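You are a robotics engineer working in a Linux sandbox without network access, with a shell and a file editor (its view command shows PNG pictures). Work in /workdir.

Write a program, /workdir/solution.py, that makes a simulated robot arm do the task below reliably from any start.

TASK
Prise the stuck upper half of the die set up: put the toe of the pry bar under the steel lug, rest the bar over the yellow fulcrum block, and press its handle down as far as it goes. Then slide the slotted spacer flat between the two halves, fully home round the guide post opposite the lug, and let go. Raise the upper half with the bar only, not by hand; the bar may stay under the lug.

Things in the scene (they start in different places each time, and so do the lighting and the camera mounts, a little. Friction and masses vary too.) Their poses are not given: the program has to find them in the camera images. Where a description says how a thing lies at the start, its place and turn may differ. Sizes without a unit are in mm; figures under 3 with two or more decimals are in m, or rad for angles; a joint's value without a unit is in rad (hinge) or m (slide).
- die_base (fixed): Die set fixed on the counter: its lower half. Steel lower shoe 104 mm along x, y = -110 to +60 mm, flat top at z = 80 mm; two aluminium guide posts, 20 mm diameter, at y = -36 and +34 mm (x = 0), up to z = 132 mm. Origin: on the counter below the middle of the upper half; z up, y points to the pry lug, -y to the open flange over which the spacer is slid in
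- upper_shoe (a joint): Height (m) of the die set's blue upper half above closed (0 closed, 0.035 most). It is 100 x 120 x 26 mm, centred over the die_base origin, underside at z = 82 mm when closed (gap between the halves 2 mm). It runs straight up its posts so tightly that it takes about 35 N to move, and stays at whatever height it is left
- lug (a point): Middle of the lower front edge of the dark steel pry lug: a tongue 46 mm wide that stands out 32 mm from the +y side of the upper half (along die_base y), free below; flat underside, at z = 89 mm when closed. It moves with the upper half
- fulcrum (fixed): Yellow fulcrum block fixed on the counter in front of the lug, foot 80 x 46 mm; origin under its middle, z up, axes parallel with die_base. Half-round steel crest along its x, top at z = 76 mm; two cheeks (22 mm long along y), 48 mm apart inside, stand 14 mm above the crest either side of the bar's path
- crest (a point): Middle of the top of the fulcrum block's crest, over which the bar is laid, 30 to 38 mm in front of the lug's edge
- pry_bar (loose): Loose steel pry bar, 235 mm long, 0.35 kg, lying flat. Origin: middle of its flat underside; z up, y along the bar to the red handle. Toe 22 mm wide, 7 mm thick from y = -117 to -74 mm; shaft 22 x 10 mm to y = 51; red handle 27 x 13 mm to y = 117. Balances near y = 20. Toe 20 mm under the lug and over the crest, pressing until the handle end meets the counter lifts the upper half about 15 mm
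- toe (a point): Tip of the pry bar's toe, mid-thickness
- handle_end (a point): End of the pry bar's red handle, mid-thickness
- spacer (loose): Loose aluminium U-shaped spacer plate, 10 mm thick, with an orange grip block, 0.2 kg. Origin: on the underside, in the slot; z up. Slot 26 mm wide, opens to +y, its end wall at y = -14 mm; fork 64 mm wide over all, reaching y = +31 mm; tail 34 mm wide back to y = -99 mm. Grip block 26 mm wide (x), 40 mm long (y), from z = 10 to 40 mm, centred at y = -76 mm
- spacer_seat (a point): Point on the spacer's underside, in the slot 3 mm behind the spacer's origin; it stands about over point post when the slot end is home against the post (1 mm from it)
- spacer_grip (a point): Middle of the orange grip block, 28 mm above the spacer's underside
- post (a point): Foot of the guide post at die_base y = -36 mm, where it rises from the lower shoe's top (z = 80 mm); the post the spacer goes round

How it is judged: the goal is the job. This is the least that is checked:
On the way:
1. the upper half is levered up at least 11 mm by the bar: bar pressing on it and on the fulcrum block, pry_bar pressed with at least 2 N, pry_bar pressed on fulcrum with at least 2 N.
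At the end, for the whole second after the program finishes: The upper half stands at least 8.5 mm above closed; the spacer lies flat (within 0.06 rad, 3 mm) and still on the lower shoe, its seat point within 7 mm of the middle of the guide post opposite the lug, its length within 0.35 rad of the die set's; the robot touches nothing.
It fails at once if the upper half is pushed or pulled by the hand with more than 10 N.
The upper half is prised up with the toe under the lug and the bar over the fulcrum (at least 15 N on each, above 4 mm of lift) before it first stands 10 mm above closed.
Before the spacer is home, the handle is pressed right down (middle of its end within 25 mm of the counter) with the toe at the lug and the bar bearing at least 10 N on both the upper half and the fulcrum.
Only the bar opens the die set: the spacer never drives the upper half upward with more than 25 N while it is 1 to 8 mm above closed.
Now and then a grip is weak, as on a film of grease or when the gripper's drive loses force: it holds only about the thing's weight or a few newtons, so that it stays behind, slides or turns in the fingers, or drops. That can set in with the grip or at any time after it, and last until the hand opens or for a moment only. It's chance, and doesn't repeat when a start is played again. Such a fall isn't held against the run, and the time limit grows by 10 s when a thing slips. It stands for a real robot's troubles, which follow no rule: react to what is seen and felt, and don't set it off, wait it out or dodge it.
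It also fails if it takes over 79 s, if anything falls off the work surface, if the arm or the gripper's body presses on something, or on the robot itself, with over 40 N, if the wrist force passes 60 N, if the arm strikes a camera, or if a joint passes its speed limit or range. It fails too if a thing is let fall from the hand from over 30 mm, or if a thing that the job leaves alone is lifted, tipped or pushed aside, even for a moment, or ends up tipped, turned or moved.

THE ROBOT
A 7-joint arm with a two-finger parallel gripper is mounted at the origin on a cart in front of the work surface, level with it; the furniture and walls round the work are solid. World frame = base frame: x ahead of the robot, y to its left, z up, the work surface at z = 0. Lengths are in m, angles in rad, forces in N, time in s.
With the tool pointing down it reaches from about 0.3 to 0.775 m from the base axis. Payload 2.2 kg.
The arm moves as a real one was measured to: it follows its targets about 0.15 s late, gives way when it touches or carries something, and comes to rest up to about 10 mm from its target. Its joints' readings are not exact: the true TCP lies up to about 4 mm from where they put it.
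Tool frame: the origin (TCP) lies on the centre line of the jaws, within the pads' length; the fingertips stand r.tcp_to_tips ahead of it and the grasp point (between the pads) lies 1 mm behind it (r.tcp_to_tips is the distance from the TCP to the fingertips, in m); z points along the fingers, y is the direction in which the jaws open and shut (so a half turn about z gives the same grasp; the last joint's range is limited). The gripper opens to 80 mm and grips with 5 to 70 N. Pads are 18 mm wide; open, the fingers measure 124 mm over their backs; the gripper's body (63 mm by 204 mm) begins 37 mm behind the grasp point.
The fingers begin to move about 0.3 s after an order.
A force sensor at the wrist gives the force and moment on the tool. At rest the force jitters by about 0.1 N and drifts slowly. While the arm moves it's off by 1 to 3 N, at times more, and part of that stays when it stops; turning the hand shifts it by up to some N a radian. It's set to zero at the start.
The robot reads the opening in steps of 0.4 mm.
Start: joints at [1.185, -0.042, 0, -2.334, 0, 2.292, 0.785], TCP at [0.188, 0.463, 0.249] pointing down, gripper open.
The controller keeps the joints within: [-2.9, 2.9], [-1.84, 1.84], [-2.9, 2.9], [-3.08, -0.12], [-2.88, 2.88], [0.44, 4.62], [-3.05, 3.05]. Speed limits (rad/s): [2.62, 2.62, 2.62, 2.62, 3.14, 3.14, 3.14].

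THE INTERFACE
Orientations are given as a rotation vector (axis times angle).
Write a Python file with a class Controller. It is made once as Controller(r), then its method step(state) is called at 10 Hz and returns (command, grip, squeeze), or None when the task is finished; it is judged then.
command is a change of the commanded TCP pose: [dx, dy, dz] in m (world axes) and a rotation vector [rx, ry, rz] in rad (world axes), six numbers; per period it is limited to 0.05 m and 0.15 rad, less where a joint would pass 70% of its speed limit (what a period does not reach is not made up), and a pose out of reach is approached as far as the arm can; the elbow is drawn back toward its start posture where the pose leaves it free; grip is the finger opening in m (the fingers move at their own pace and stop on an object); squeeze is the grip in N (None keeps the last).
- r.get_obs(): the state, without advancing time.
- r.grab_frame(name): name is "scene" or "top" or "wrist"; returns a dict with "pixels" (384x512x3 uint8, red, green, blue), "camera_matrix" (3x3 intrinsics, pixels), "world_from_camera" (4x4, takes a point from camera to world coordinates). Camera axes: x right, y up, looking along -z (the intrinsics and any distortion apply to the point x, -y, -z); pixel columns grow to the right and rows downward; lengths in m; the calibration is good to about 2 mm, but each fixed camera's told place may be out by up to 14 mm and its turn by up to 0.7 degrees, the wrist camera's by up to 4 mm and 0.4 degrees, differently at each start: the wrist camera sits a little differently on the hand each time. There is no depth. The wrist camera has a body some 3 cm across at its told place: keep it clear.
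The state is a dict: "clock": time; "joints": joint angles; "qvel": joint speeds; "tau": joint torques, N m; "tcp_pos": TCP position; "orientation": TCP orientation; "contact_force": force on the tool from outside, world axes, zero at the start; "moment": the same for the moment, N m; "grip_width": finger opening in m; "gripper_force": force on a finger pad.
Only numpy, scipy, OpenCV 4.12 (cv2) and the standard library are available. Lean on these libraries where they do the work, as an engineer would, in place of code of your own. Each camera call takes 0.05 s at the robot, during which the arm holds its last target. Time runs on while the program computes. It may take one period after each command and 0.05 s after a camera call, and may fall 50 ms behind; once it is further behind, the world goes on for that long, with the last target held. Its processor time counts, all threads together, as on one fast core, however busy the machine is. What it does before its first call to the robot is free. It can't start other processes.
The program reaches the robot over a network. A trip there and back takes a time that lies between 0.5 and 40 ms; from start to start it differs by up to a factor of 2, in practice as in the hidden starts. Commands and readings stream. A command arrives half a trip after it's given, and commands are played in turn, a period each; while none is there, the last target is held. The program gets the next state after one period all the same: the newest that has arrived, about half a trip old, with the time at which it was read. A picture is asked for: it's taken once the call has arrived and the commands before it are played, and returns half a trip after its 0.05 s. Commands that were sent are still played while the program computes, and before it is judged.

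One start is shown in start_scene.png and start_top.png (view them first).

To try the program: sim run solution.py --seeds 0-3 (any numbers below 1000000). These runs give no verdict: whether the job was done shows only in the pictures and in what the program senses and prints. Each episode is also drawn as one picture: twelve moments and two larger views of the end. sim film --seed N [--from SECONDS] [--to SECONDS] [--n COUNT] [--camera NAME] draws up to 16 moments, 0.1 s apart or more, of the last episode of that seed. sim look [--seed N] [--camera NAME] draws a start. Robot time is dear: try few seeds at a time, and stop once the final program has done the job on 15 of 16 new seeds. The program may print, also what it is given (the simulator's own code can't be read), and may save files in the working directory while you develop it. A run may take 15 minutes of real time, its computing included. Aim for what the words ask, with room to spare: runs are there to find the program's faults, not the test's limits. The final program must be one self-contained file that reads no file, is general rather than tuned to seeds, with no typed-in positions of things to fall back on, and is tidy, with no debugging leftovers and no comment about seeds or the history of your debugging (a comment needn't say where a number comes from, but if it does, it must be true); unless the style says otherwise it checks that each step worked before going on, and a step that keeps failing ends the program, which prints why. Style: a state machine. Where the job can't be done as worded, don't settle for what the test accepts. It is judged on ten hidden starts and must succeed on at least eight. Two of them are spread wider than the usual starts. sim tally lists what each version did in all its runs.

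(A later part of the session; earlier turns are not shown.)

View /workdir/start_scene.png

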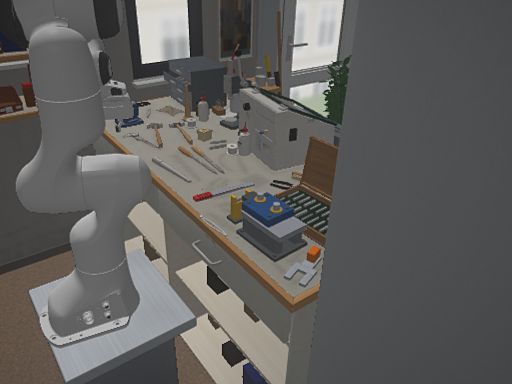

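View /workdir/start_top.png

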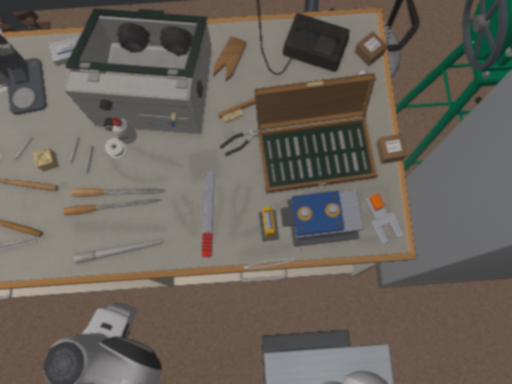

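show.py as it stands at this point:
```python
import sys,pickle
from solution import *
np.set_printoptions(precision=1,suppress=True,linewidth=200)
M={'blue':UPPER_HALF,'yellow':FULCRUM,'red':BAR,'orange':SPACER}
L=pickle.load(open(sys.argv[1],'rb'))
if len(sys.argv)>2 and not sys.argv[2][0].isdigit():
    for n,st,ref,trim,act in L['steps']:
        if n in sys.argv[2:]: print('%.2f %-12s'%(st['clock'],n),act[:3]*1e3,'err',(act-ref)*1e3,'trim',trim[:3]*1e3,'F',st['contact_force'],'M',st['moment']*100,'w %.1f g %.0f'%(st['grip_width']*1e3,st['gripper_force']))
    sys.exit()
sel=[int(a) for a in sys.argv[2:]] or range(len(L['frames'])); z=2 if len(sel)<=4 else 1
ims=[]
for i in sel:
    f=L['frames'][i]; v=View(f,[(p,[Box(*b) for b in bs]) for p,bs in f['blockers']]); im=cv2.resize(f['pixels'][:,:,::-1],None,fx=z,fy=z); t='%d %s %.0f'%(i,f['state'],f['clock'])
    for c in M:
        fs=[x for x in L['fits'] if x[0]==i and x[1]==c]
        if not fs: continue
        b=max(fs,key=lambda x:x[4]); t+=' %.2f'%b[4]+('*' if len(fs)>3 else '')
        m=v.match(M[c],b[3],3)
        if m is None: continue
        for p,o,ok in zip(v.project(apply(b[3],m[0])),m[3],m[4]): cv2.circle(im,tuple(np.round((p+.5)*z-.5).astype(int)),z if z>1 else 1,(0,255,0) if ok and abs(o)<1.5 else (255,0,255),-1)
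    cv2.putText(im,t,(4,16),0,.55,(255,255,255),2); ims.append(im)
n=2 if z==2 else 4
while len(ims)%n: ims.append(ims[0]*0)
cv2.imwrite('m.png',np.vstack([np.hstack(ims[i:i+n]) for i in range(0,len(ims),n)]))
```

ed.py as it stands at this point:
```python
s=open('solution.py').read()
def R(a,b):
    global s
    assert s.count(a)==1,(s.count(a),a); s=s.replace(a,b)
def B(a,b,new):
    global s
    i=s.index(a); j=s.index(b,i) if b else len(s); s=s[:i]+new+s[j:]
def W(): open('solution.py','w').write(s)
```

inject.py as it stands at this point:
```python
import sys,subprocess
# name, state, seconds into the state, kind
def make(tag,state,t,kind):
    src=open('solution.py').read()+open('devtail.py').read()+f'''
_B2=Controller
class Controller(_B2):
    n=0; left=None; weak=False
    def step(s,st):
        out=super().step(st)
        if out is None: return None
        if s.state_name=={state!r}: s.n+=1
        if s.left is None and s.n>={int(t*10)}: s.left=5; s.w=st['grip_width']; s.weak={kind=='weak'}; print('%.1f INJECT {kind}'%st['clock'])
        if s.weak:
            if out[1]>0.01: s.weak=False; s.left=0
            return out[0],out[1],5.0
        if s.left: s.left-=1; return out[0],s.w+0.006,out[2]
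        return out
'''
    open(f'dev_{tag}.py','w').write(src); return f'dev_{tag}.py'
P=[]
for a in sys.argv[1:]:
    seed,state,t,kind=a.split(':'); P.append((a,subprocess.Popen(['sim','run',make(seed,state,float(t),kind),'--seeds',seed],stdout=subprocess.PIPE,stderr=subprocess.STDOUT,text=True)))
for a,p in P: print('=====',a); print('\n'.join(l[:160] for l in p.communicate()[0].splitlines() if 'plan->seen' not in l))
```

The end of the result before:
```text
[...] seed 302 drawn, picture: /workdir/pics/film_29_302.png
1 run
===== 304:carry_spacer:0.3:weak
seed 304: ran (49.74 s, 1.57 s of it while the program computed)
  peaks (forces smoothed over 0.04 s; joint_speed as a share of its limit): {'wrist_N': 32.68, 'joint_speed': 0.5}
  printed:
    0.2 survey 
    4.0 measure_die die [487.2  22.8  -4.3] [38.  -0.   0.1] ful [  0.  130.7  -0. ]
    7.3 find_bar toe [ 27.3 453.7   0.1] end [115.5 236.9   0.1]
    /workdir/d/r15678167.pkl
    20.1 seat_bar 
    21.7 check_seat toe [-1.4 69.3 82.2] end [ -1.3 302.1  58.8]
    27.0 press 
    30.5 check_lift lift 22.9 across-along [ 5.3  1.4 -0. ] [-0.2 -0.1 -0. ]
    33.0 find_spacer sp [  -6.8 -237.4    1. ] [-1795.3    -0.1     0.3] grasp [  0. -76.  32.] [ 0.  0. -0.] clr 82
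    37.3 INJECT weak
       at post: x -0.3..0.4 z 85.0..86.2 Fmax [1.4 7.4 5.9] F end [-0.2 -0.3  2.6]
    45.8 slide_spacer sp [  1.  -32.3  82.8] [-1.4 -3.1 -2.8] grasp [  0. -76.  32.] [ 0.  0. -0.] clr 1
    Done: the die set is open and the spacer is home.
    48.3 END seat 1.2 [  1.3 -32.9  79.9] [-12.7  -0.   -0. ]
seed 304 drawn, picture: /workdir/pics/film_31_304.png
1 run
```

```bash
cd /workdir; python3 - <<'E'
import pickle
L=pickle.load(open('d/r15676540.pkl','rb')); print([(i,x['state'],round(x['clock'])) for i,x in enumerate(L['frames'])])
E
python3 show.py d/r15676540.pkl seat_bar put_back 2>/dev/null| cut -c1-150 | sed -n '14,62p'; python3 show.py d/r15676540.pkl 5 8 6 9
```

View /workdir/m.png

```text
[(0, 'survey', 0), (1, 'measure_die', 4), (2, 'find_bar', 6), (3, 'find_bar', 15), (4, 'grip_bar', 19), (5, 'find_bar', 23), (6, 'grip_bar', 27), (7, 'carry_bar', 28), (8, 'find_bar', 33), (9, 'grip_bar', 37), (10, 'carry_bar', 38), (11, 'carry_bar', 40), (12, 'find_bar', 50), (13, 'grip_bar', 54), (14, 'carry_bar', 55), (15, 'carry_bar', 57), (16, 'find_bar', 67), (17, 'grip_bar', 70), (18, 'carry_bar', 71), (19, 'carry_bar', 74), (20, 'find_bar', 85), (21, 'grip_bar', 89), (22, 'carry_bar', 89), (23, 'carry_bar', 92)]
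41.32 seat_bar     [510.7 279.5  97.5] err [-2.8 -2.9  6.9 -5.8 -3.9  2.4] trim [0.8 2.4 5.1] F [-0.1 -0.5 -3.5] M [-27.5  -0.7  -0.2] w 21.5 g 65
41.42 seat_bar     [510.  281.1  97.4] err [-3.4 -1.3  8.8 -3.5 -5.5  2.2] trim [1.7 2.8 4.3] F [-0.3  0.3 -2.9] M [-25.1   0.8   0.5] w 21.5 g 65
41.52 seat_bar     [509.1 283.2  96.4] err [-4.3  0.8  9.7 -0.3 -7.1  1.5] trim [2.9 2.6 3.3] F [-0.4 -0.  -2.4] M [-20.4   2.3   0.3] w 21.5 g 65
41.62 seat_bar     [508.9 283.9  94.2] err [-4.6  1.4  9.4  0.7 -7.5  0.4] trim [4.2 2.2 2.4] F [-1.   0.8 -0.7] M [-24.5  10.9  -2.2] w 21.5 g 65
41.72 seat_bar     [509.5 283.9  92.5] err [-0.1  1.8  0.1  0.  -0.4  0. ] trim [4.2 2.2 2.4] F [-1.2  1.6  0.8] M [-26.9  38.9 -12.2] w 21.5 g 65
41.82 seat_bar     [510.3 283.5  91.3] err [ 0.6  5.  -1.  -1.4 -0.9  0.9] trim [4.  2.3 2.8] F [-2.4  1.6  2.3] M [-31.5  55.2 -19.9] w 21.5 g 65
41.92 seat_bar     [510.6 283.5  91.1] err [ 0.6  8.6 -1.  -2.2 -2.8  1.6] trim [3.7 2.4 3.1] F [-2.4 -0.6  1.9] M [-82.5  56.9 -17.3] w 21.5 g 65
42.02 seat_bar     [510.9 283.3  91.7] err [ 0.8 12.  -0.4 -3.7 -5.9  2.1] trim [3.3 2.1 3.3] F [-3.1  1.   2.5] M [-53.9  71.4 -22.9] w 21.5 g 65
42.12 seat_bar     [511.7 282.5  92.5] err [ 1.4 14.7  0.6 -6.2 -8.9  2. ] trim [2.7 1.2 3.3] F [-1.1  2.3  1. ] M [-21.7  37.6 -12.4] w 21.5 g 65
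42.22 seat_bar     [512.7 280.   92.8] err [  2.2  15.8   1.   -8.  -10.1   1.8] trim [ 2.  -0.   3.1] F [-0.2  1.4  0.9] M [-13.6  14.7  -5.2] w 21.5
42.32 seat_bar     [513.4 275.2  92.1] err [ 2.7 14.6  0.4 -6.7 -9.   1.9] trim [ 1.  -0.9  3.1] F [-0.5  6.8  1.5] M [132.   22.1  -2.6] w 21.5 g 65
42.42 seat_bar     [513.1 274.6  92.5] err [  2.3  17.5   1.   -4.3 -12.7  -0.6] trim [ 0.2 -0.9  2.9] F [-0.4  8.1  1.6] M [120.5   4.2  -4.6] w 21.5
42.52 put_back     [512.6 274.2  93.2] err [-0.1 -2.  -0.3  0.   0.   0. ] trim [ 0.2 -0.9  2.9] F [ 0.8 10.5  1.8] M [179.6  -6.9  -1.7] w 21.5 g 65
42.62 put_back     [512.1 273.6  93.8] err [-0.9 -6.5 -0.1  3.5 -0.7 -2.8] trim [ 0.4 -0.8  2.8] F [ 0.7 11.3  1.4] M [207.  -13.9   2.6] w 21.5 g 65
42.72 put_back     [511.7 274.4  94.1] err [-1.4 -7.7 -0.1  6.2 -0.8 -3.6] trim [ 0.6 -0.8  2.5] F [ 0.8  0.3 -0.9] M [-41.3 -15.    6.7] w 21.5 g 65
42.82 put_back     [510.9 275.9  94.1] err [-2.2 -6.2 -0.7  9.4 -1.5 -3.2] trim [ 1.1 -0.8  2.3] F [ 0.3 -1.7 -1.4] M [-68.3   1.5   3.7] w 21.5 g 65
42.92 put_back     [510.3 277.2  94.1] err [-2.9 -4.9 -2.3 12.7 -1.8 -3.2] trim [ 1.9 -0.2  2.3] F [ 0.1 -1.2 -1. ] M [-72.1   4.1   2.5] w 21.5 g 65
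43.02 put_back     [510.3 277.8  94.4] err [-2.8 -4.3 -4.3 14.  -2.3 -3.7] trim [2.7 0.8 2.2] F [-0.3 -1.3 -1.6] M [-66.3  17.3  -1.8] w 21.5 g 65
43.12 put_back     [511.1 278.5  95.1] err [-2.1 -3.6 -5.2 12.4 -3.4 -5.2] trim [3.2 1.8 2. ] F [-0.3 -1.2 -2.5] M [-56.6  15.8  -1.3] w 21.5 g 65
43.22 put_back     [512.5 280.6  96.9] err [-0.7 -1.5 -4.   9.7 -5.9 -8.4] trim [3.4 2.3 1.8] F [ 0.4 -0.5 -3.2] M [-28.9   3.4   0.8] w 21.5 g 65
43.32 put_back     [513.8 283.3  98.8] err [  0.4   0.4  -2.1  -4.3 -10.1 -11.8] trim [3.2 1.9 1.7] F [ 0.2 -0.2 -2.5] M [-24.1   3.9  -0. ] w 21.5 g 
43.42 put_back     [514.4 284.5  99.7] err [  0.   -1.7  -1.2 -51.6 -15.7 -13.7] trim [2.9 1.3 1.7] F [ 0.1 -0.  -2.4] M [-23.1   4.3  -0. ] w 21.5 g 
43.52 put_back     [514.4 284.4  99.6] err [  -2.    -8.3   -1.2 -140.   -23.8  -14.5] trim [2.6 0.6 2.1] F [ 0.5 -0.3 -3. ] M [-24.8   3.5   0.6] w 2
43.62 put_back     [513.7 284.3  99.5] err [  -5.3  -17.3   -1.3 -254.2  -30.6  -12.9] trim [2.6 0.6 2.1] F [-0.1 -0.4 -3.5] M [-31.4   6.2  -1.3] w 2
43.72 put_back     [513.1 286.8 101. ] err [  -8.8  -24.6    0.1 -351.6  -34.4  -10.8] trim [2.6 0.6 2.1] F [-0.9 -1.3 -3.2] M [-35.8   6.9  -3. ] w 2
43.82 put_back     [513.  293.6 103.4] err [ -11.9  -27.5    2.5 -411.3  -38.6   -9.4] trim [2.6 0.6 2.1] F [-5.4 -4.8 -1. ] M [-111.1  149.5  -95.3] 
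43.92 put_back     [506.9 298.6 100.8] err [ -20.9  -32.2   -0.  -465.4  -35.8   14.6] trim [2.6 0.6 2.1] F [-10.   -7.6  -4.5] M [-149.7  223.9 -102.
44.02 put_back     [503.9 304.7  98.5] err [ -26.8  -36.    -2.4 -498.5  -36.2   28.8] trim [2.6 0.6 2.1] F [-12.6  -7.5  -5.3] M [-146.1  272.8 -145.
44.12 put_back     [503.1 314.6  98. ] err [ -30.3  -35.    -2.9 -510.4  -41.7   36.6] trim [2.6 0.6 2.1] F [-13.7  -7.9  -4.1] M [-195.5  309.2 -206.
44.22 put_back     [502.6 324.6  97.8] err [ 0.   0.  -0.3  0.   0.   0. ] trim [2.6 0.6 2.1] F [-19.2  -7.7  -3.7] M [-186.5  408.8 -267.3] w 26.1 g 
44.32 put_back     [514.3 338.2 102.4] err [ 11.7  13.6   3.6 176.3  14.8 -30. ] trim [ 0.5 -1.5  0.8] F [ 2.2  0.  -4.3] M [ -3.9 -12.3  12.9] w 21.5
44.42 put_back     [525.  346.7 105.3] err [ 22.4  22.1   5.4 246.1  20.9 -51.2] trim [-1.6 -3.6 -1.3] F [ 3.8  3.  -1.2] M [ 29.2 -43.7  -2.2] w 21.5
44.52 put_back     [521.9 340.1  98.7] err [ 19.3  15.5  -1.9 208.9  18.6 -33.8] trim [-3.7 -5.7 -1.5] F [ 0.2  1.9 -2.6] M [  3.9 -17.5   3.3] w 21.5
44.62 put_back     [512.5 328.7  87.9] err [  9.9   4.1 -13.  113.6   4.1  -1.7] trim [-5.8 -6.8  0.6] F [ 0.2  0.7 -3.3] M [ -0.6 -21.4  -1.4] w 21.5
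44.72 put_back     [503.4 318.7  81.5] err [  0.1  -6.6 -19.4  24.6  -9.1  25.9] trim [-6.1 -5.2  2.7] F [-0.9 -0.3 -5.3] M [-25.1  -3.6  -0.8] w 21.5
44.82 put_back     [500.7 316.3  86.1] err [ -5.4 -12.  -14.8 -56.  -17.1  30.5] trim [-5.6 -3.1  4.8] F [ 0.6 -1.8 -4.1] M [ -6.9 -11.   -1.1] w 21.5
44.92 put_back     [501.  318.9  96.5] err [ -10.8  -15.3   -4.4 -161.9  -24.    24.4] trim [-5.1 -1.5  6. ] F [-0.5 -0.1 -4.2] M [-20.  -18.5  -0.5] 
45.02 put_back     [500.5 325.2 104.4] err [ -19.   -17.1    3.5 -279.6  -35.5   21.3] trim [-5.1 -1.5  6. ] F [-0.5  0.4 -2.4] M [-10.3 -14.7   0.2] 
45.12 put_back     [500.1 331.7 107.6] err [ -27.2  -18.8    6.7 -366.3  -43.    21.7] trim [-5.1 -1.5  6. ] F [ 0.4 -0.5 -3.6] M [-6.6 -3.4 -1.5] w 2
45.22 put_back     [503.  336.4 109.5] err [ -30.   -20.1    8.6 -377.3  -41.3   16.8] trim [-5.1 -1.5  6. ] F [ 0.3  1.  -3.2] M [-4.9 -2.1 -1.6] w 2
45.32 put_back     [509.6 340.9 109.5] err [ -26.3  -18.5    8.7 -319.7  -34.1    7.8] trim [-5.1 -1.5  6. ] F [-0.5 -0.7 -3.3] M [-13.9  -3.4  -0.5] 
45.42 put_back     [517.  347.5 108.4] err [ -19.5  -12.7    7.5 -226.4  -23.7   -2.9] trim [-5.1 -1.5  6. ] F [ 0.4  0.2 -3.5] M [-6.6 -5.6  1.3] w 2
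45.52 put_back     [522.7 353.7 106.6] err [ -13.8   -6.4    9.2 -144.4  -15.8  -10.7] trim [-5.1 -1.5  6. ] F [ 0.5 -0.  -2.8] M [ 0.4 -4.5  1.7] w 2
45.62 put_back     [526.3 356.9 104.9] err [-10.2  -3.2  14.4 -95.1 -12.  -14.4] trim [-3.  -1.   4.9] F [ 1.1  1.5 -3.3] M [ 0.7 -4.3  5.1] w 22.3 g 
45.72 put_back     [527.7 357.8 103.4] err [ -8.9  -2.4  19.8 -71.9 -11.7 -14.8] trim [-0.9 -0.3  4.2] F [ 0.8  0.6 -3.6] M [-2.3 -2.9  0.9] w 21.9 g 
45.82 put_back     [528.3 357.9 100.1] err [ -8.3  -2.3  23.4 -55.6 -10.9 -10.8] trim [1.2 0.3 3.6] F [ 0.8  0.2 -2.2] M [-6.6  6.6  1.6] w 21.9 g 15
45.92 put_back     [530.5 358.4  93.1] err [ -6.   -1.8  23.3 -41.4  -9.4  -4.6] trim [2.9 0.8 3.3] F [-0.2 -0.1 -2.7] M [-4.5 -0.5  1.6] w 21.9 g 15
46.02 put_back     [532.8 358.6  84. ] err [ -3.7  -1.5  21.2 -32.   -9.5   2.8] trim [3.9 1.2 3.6] F [-1.1  0.7 -4.1] M [-3.9 -2.6  1. ] w 21.9 g 15
46.12 put_back     [534.5 358.8  75.4] err [ -2.1  -1.3  19.5 -24.1 -10.3  10.1] trim [4.5 1.6 4.3] F [ 0.3  1.6 -3.9] M [-2.6 -5.7  0.2] w 21.9 g 15
```

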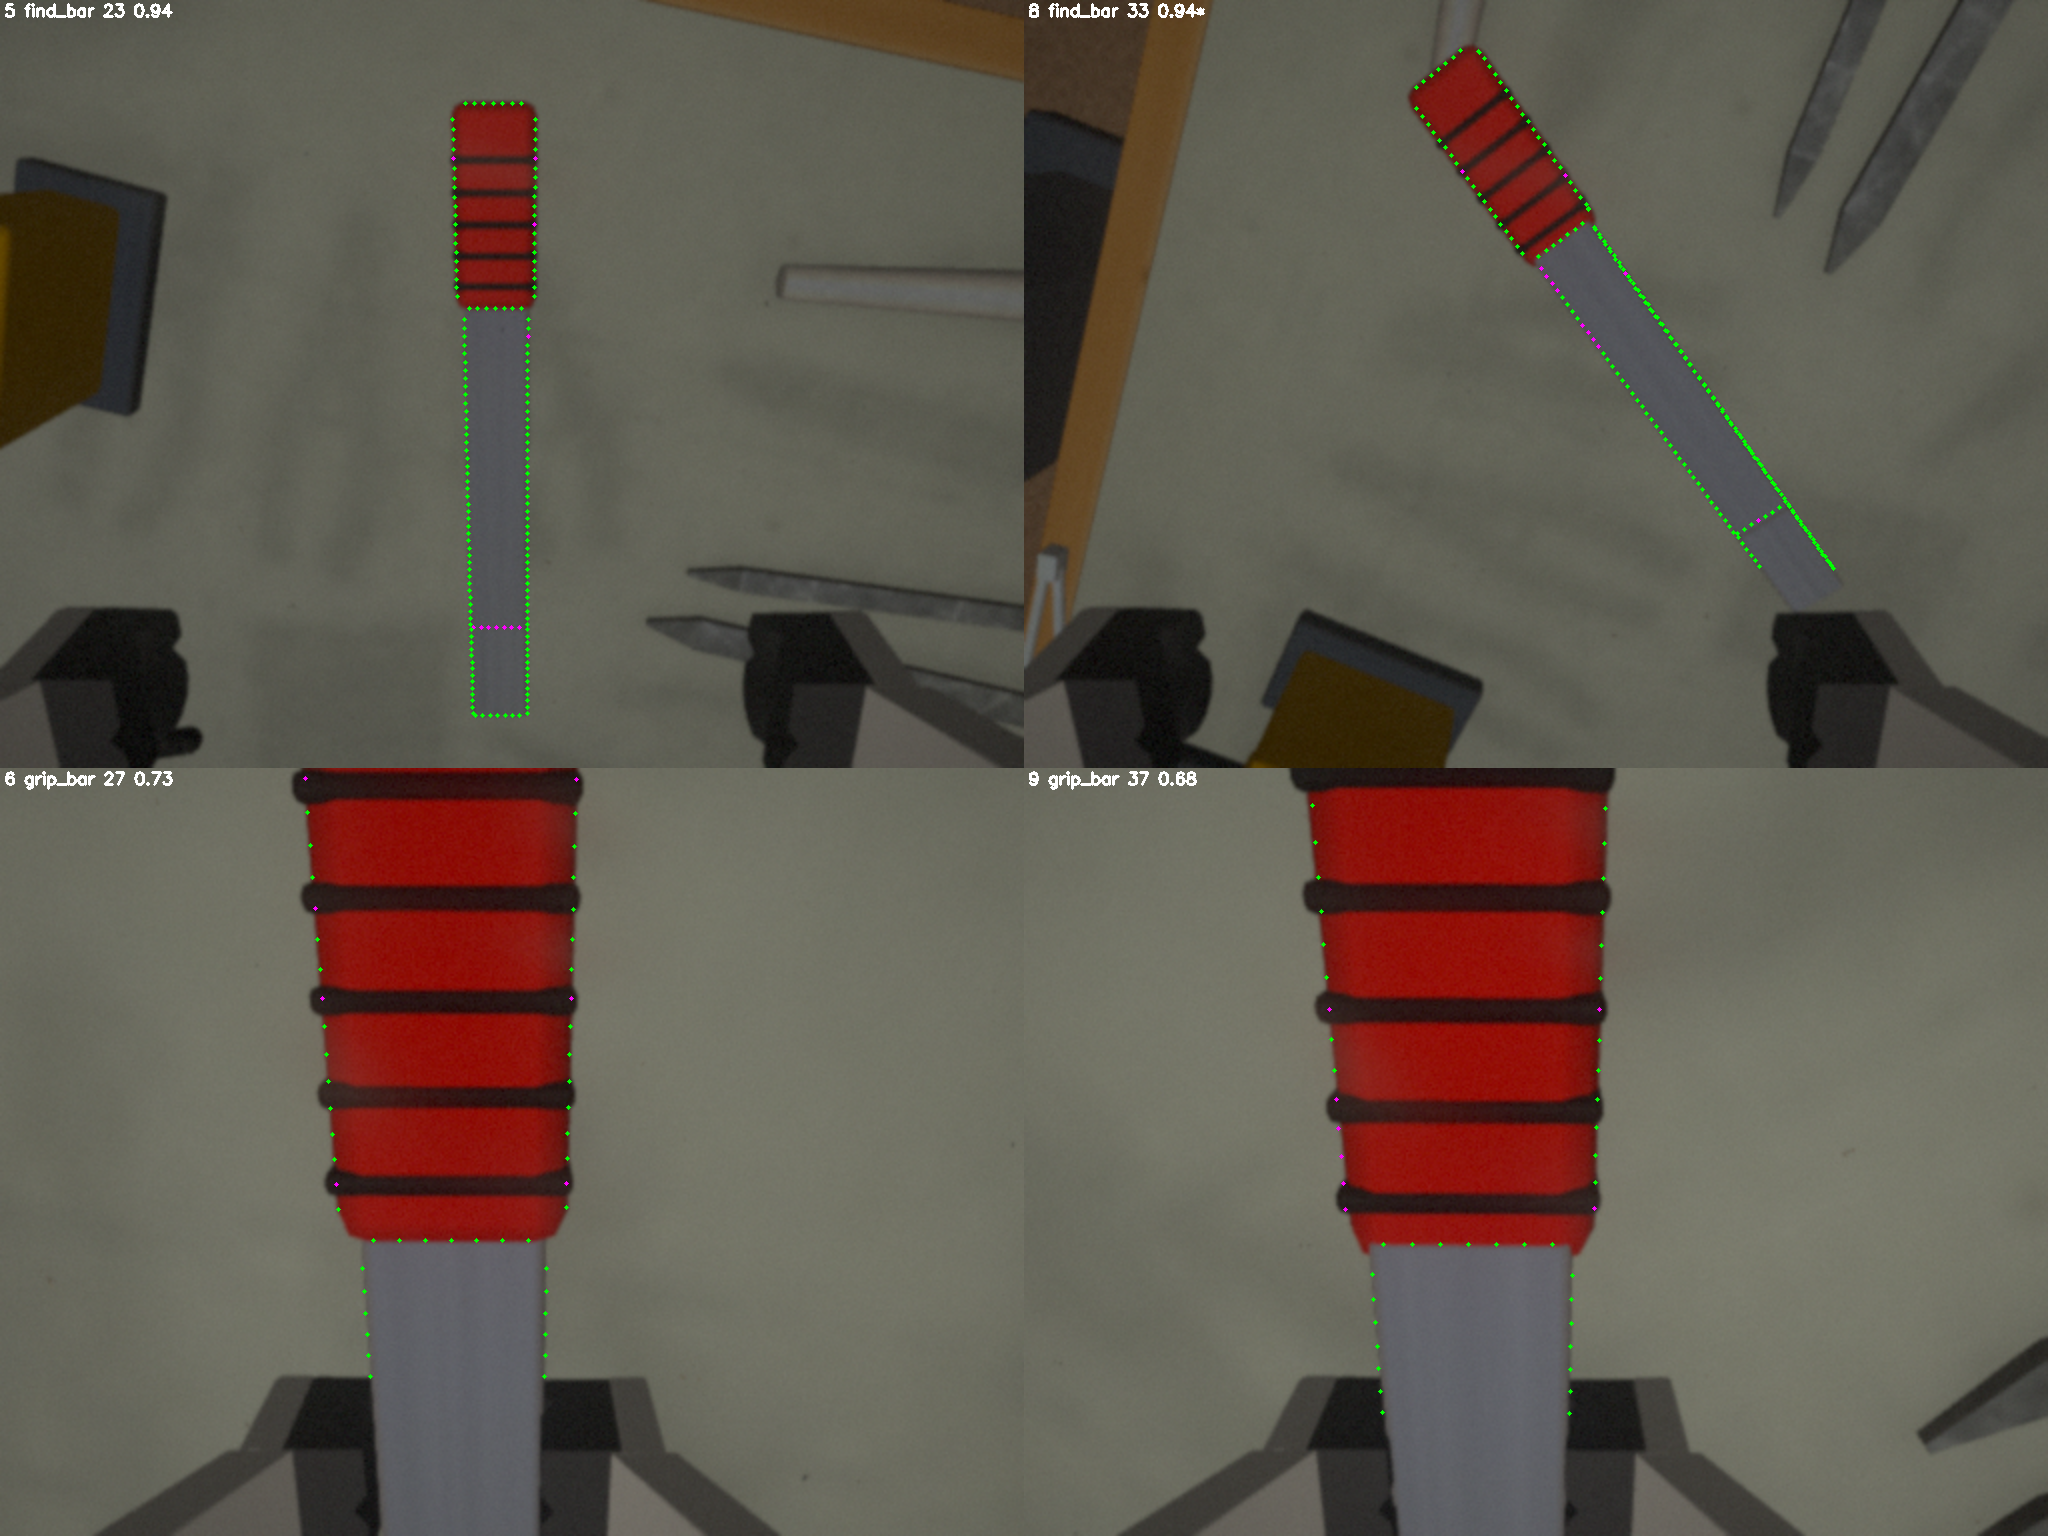

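```bash
cd /workdir; python3 - <<'E'
from ed import *
B("        touched = yield from arm.feel(tool_for(outside","        yield from arm.feel(tool_for(inside, resting",'''        if not (yield from arm.feel(tool_for(outside, -0.1, -0.016), 0.02, 6.0, 0.25)):
            raise Setback("the bar did not meet the crest", "put_back")
        gap = arm.actual[2] - tool_for(outside, -0.1, 0)[2, 3]
        if (yield from arm.feel(tool_for(inside, -0.1, gap + 2 * MM), 0.04, 9.0)):
            # A bar that has fallen upside down has a step behind the toe to lift over the crest.
            gap += 3 * MM
            yield from arm.move(tool_for(outside + 4 * MM, -0.13, gap + 3 * MM), 0.04)
            yield from arm.settle(1.5 * MM, 5)
            if (yield from arm.feel(tool_for(inside, -0.13, gap + 3 * MM), 0.03, 9.0)):
                raise Setback("the toe met something on its way under the lug", "put_back")
''')
R("arm.rise_to(spot[2, 3] + 0.09)","arm.rise_to(self.die[2, 3] + 0.125)")
W()
E
python3 inject.py 300:carry_bar:2.2:drop 305:carry_bar:1.8:drop 306:carry_bar:2.4:drop 307:slide_spacer:0.6:drop
```

```text
===== 300:carry_bar:2.2:drop
seed 300: ran (74.77 s, 2.3 s of it while the program computed)
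  peaks (forces smoothed over 0.04 s; joint_speed as a share of its limit): {'wrist_N': 26.62, 'joint_speed': 0.63}
  printed:
    0.2 survey 
    3.6 measure_die die [496.6  47.6  -1.5] [-74.4  -0.    0.1] ful [  0.1 130.9   0. ]
       shift [ 62.8 -16.9   0. ] [-0.  0.  0.] grasp [  0. -60.   8.] [1570.8    0.    -0. ] room 28 com [508.1 257.3  -1.6]
    6.3 find_bar toe [128.2 245.6  -0.1] end [-97.8 184.8  -0. ]
    /workdir/d/r15792722.pkl
    13.0 shift_bar 
    15.6 find_bar toe [129.2 312.6  -0.1] end [-96.6 251.   -0.1]
    21.8 INJECT drop
    22.8 s, carry_bar: the bar slipped out of the fingers
    24.5 let_go 
    25.8 s, find_bar: the bar lies on its side
    25.8 find_bar toe [ 40.1 152.4  34. ] end [-59.9 362.3   7.6]
    31.6 tip_bar 
    34.6 find_bar toe [ 51.9 148.1   0.1] end [-41.5 362.6   0.1]
    46.0 seat_bar 
    48.0 check_seat toe [-2.9 70.2 81.7] end [ -2.7 303.2  60. ]
    52.5 press 
    56.0 check_lift lift 21.8 across-along [-3.2  0.6  0. ] [-0.7 -0.1 -0.1]
    58.2 find_spacer sp [  22.4 -243.5    0.8] [1217.3   -0.1    0.3] grasp [  0. -76.  32.] [ 0.  0. -0.] clr 95
       at post: x 0.9..1.2 z 84.3..85.1 Fmax [2.4 9.9 6.6] F end [0.3 0.1 2.4]
    71.0 slide_spacer sp [ -1.3 -31.4  82.3] [-0.   0.1 -3.5] grasp [  0. -76.  32.] [ 0.  0. -0.] clr 0
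    Done: the die set is open and the spacer is home.
    73.4 END seat 0.8 [ -0.7 -32.6  79.8] [-5.2  0.  -0.1]
seed 300 drawn, picture: /workdir/pics/film_35_300.png
1 run
===== 305:carry_bar:1.8:drop
seed 305: ran (56.2 s, 0.44 s of it while the program computed)
  peaks (forces smoothed over 0.04 s; joint_speed as a share of its limit): {'wrist_N': 31.39, 'joint_speed': 0.52}
  printed:
    0.2 survey 
    3.4 measure_die die [473.6 -44.1  -4.2] [19.  0.  0.] ful [ -0.1 129.2  -0. ]
    5.9 find_bar toe [170.4 172.4   0. ] end [169.8 406.4   0. ]
    /workdir/d/r15793645.pkl
    11.5 INJECT drop
    12.5 s, carry_bar: the bar slipped out of the fingers
    14.2 let_go 
    15.0 find_bar toe [ 28.8 137.8  61.9] end [ 18.4 364.5   4.9]
    27.1 seat_bar 
    29.2 check_seat toe [-1.7 68.6 81.6] end [ -3.8 301.6  60.1]
    33.8 press 
    37.2 check_lift lift 23.0 across-along [-0.1  0.8 -0. ] [ 0.9 -0.1  0. ]
    39.5 find_spacer sp [ -57.6 -175.8    1.1] [1287.4    0.1    0.4] grasp [  0. -76.  32.] [ 0.  0. -0.] clr 23
       at post: x 0.0..0.4 z 85.0..85.7 Fmax [ 0.8 11.   5. ] F end [ 0.  -0.6  2.5]
    52.3 slide_spacer sp [  0.6 -32.1  82.7] [-0.8 -3.5 -3.9] grasp [  0. -76.  32.] [ 0.  0. -0.] clr 1
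    Done: the die set is open and the spacer is home.
    54.8 END seat 0.5 [  0.4 -32.7  80.1] [-7.6  0.1  0. ]
seed 305 drawn, picture: /workdir/pics/film_33_305.png
1 run
===== 306:carry_bar:2.4:drop
seed 306: ran (63.57 s, 0.21 s of it while the program computed)
  peaks (forces smoothed over 0.04 s; joint_speed as a share of its limit): {'wrist_N': 33.98, 'joint_speed': 0.54}
  printed:
    0.2 survey 
    3.3 measure_die die [479.9   7.9  -4.2] [-92.3  -0.    0.1] ful [ -0.  132.7   0. ]
    5.3 find_bar toe [134.6 218.8  -0.1] end [-80.  312.3  -0.1]
    9.7 s, carry_bar: the bar slipped out of the fingers
    /workdir/d/r15795904.pkl
    11.8 let_go 
    12.9 find_bar toe [137.5 223.8  -0.1] end [-76.2 319.1  -0.1]
    18.7 INJECT drop
    19.7 s, carry_bar: the bar slipped out of the fingers
    21.4 let_go 
    22.7 find_bar toe [ 31.1 147.9  -0. ] end [  6.4 380.6  -0. ]
    33.6 seat_bar 
    35.6 check_seat toe [-1.  67.9 81.9] end [ -3.5 300.9  60.6]
    40.3 press 
    43.8 check_lift lift 25.4 across-along [-2.9  2.3 -0. ] [-0.2 -0.1 -0.1]
    46.5 find_spacer sp [ -20.7 -233.     1.1] [1869.2    0.     0.5] grasp [  0. -76.  32.] [ 0.  0. -0.] clr 26
       at post: x -0.5..1.5 z 84.2..86.1 Fmax [1.7 7.7 4.4] F end [-0.1 -0.1  1.7]
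    59.7 slide_spacer sp [  0.5 -31.8  83. ] [-0.4 -3.1 -2.1] grasp [  0. -76.  32.] [ 0.  0. -0.] clr 1
    Done: the die set is open and the spacer is home.
    62.2 END seat 0.7 [  0.7 -32.8  80. ] [-9.7  0.  -0. ]
seed 306 drawn, picture: /workdir/pics/film_34_306.png
1 run
===== 307:slide_spacer:0.6:drop
seed 307: ran (79.43 s, 6.47 s of it while the program computed)
  peaks (forces smoothed over 0.04 s; joint_speed as a share of its limit): {'wrist_N': 29.95, 'joint_speed': 0.45}
  printed:
    0.2 survey 
    3.4 measure_die die [487.8 108.7  -4.2] [129.5  -0.    0. ] ful [ -0.1 125.5  -0. ]
       shift [49.5 -7.3 -0. ] [0. 0. 0.] grasp [  0. 103.   8.] [1570.8  350.    -0. ] room 28 com [529.3 322.6  -4.2]
    5.4 find_bar toe [178.8 125.2  -0. ] end [ -9.1 264.6  -0. ]
    /workdir/d/r15793660.pkl
    11.8 shift_bar 
    15.1 find_bar toe [215.  159.9  -0.1] end [ 26.8 299.   -0.1]
    26.6 seat_bar 
    28.6 check_seat toe [-1.8 69.1 81.9] end [  0.7 301.8  57.6]
    33.4 press 
    36.9 check_lift lift 20.8 across-along [-1.8 -3.7  0. ] [-1.1 -0.1 -0.1]
    39.4 find_spacer sp [ -19.3 -305.     0.4] [3006.4   -0.2    0.1] grasp [  0. -76.  32.] [1570.8    0.    -0. ] clr 81
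    50.0 INJECT drop
    51.0 s, slide_spacer: the spacer slipped out of the fingers
    51.0 slide_spacer sp [ -0.1 -89.    0. ] [ 2.9  0.  -0. ] grasp [  0. -76.  32.] [1570.8    0.    -0. ] clr 20
    52.7 let_go 
    56.1 find_spacer sp [  -2.3 -109.8   86.6] [ -8.  -42.7 892.7] grasp [  0. -84.  32.] [1570.8  450.    -0. ] clr 63
       at post: x -0.3..2.0 z 84.0..84.9 Fmax [1.4 8.5 4.9] F end [ 0.2 -0.2  2.2]
    74.8 slide_spacer sp [ -0.6 -32.7  83.6] [-3.3  0.2 -1.7] grasp [  0. -84.  32.] [1570.8  450.    -0. ] clr 13
    Done: the die set is open and the spacer is home.
    78.0 END seat 0.7 [ -0.7 -33.2  79.8] [-5.5  0.2 -0. ]
seed 307 drawn, picture: /workdir/pics/film_36_307.png
1 run
```

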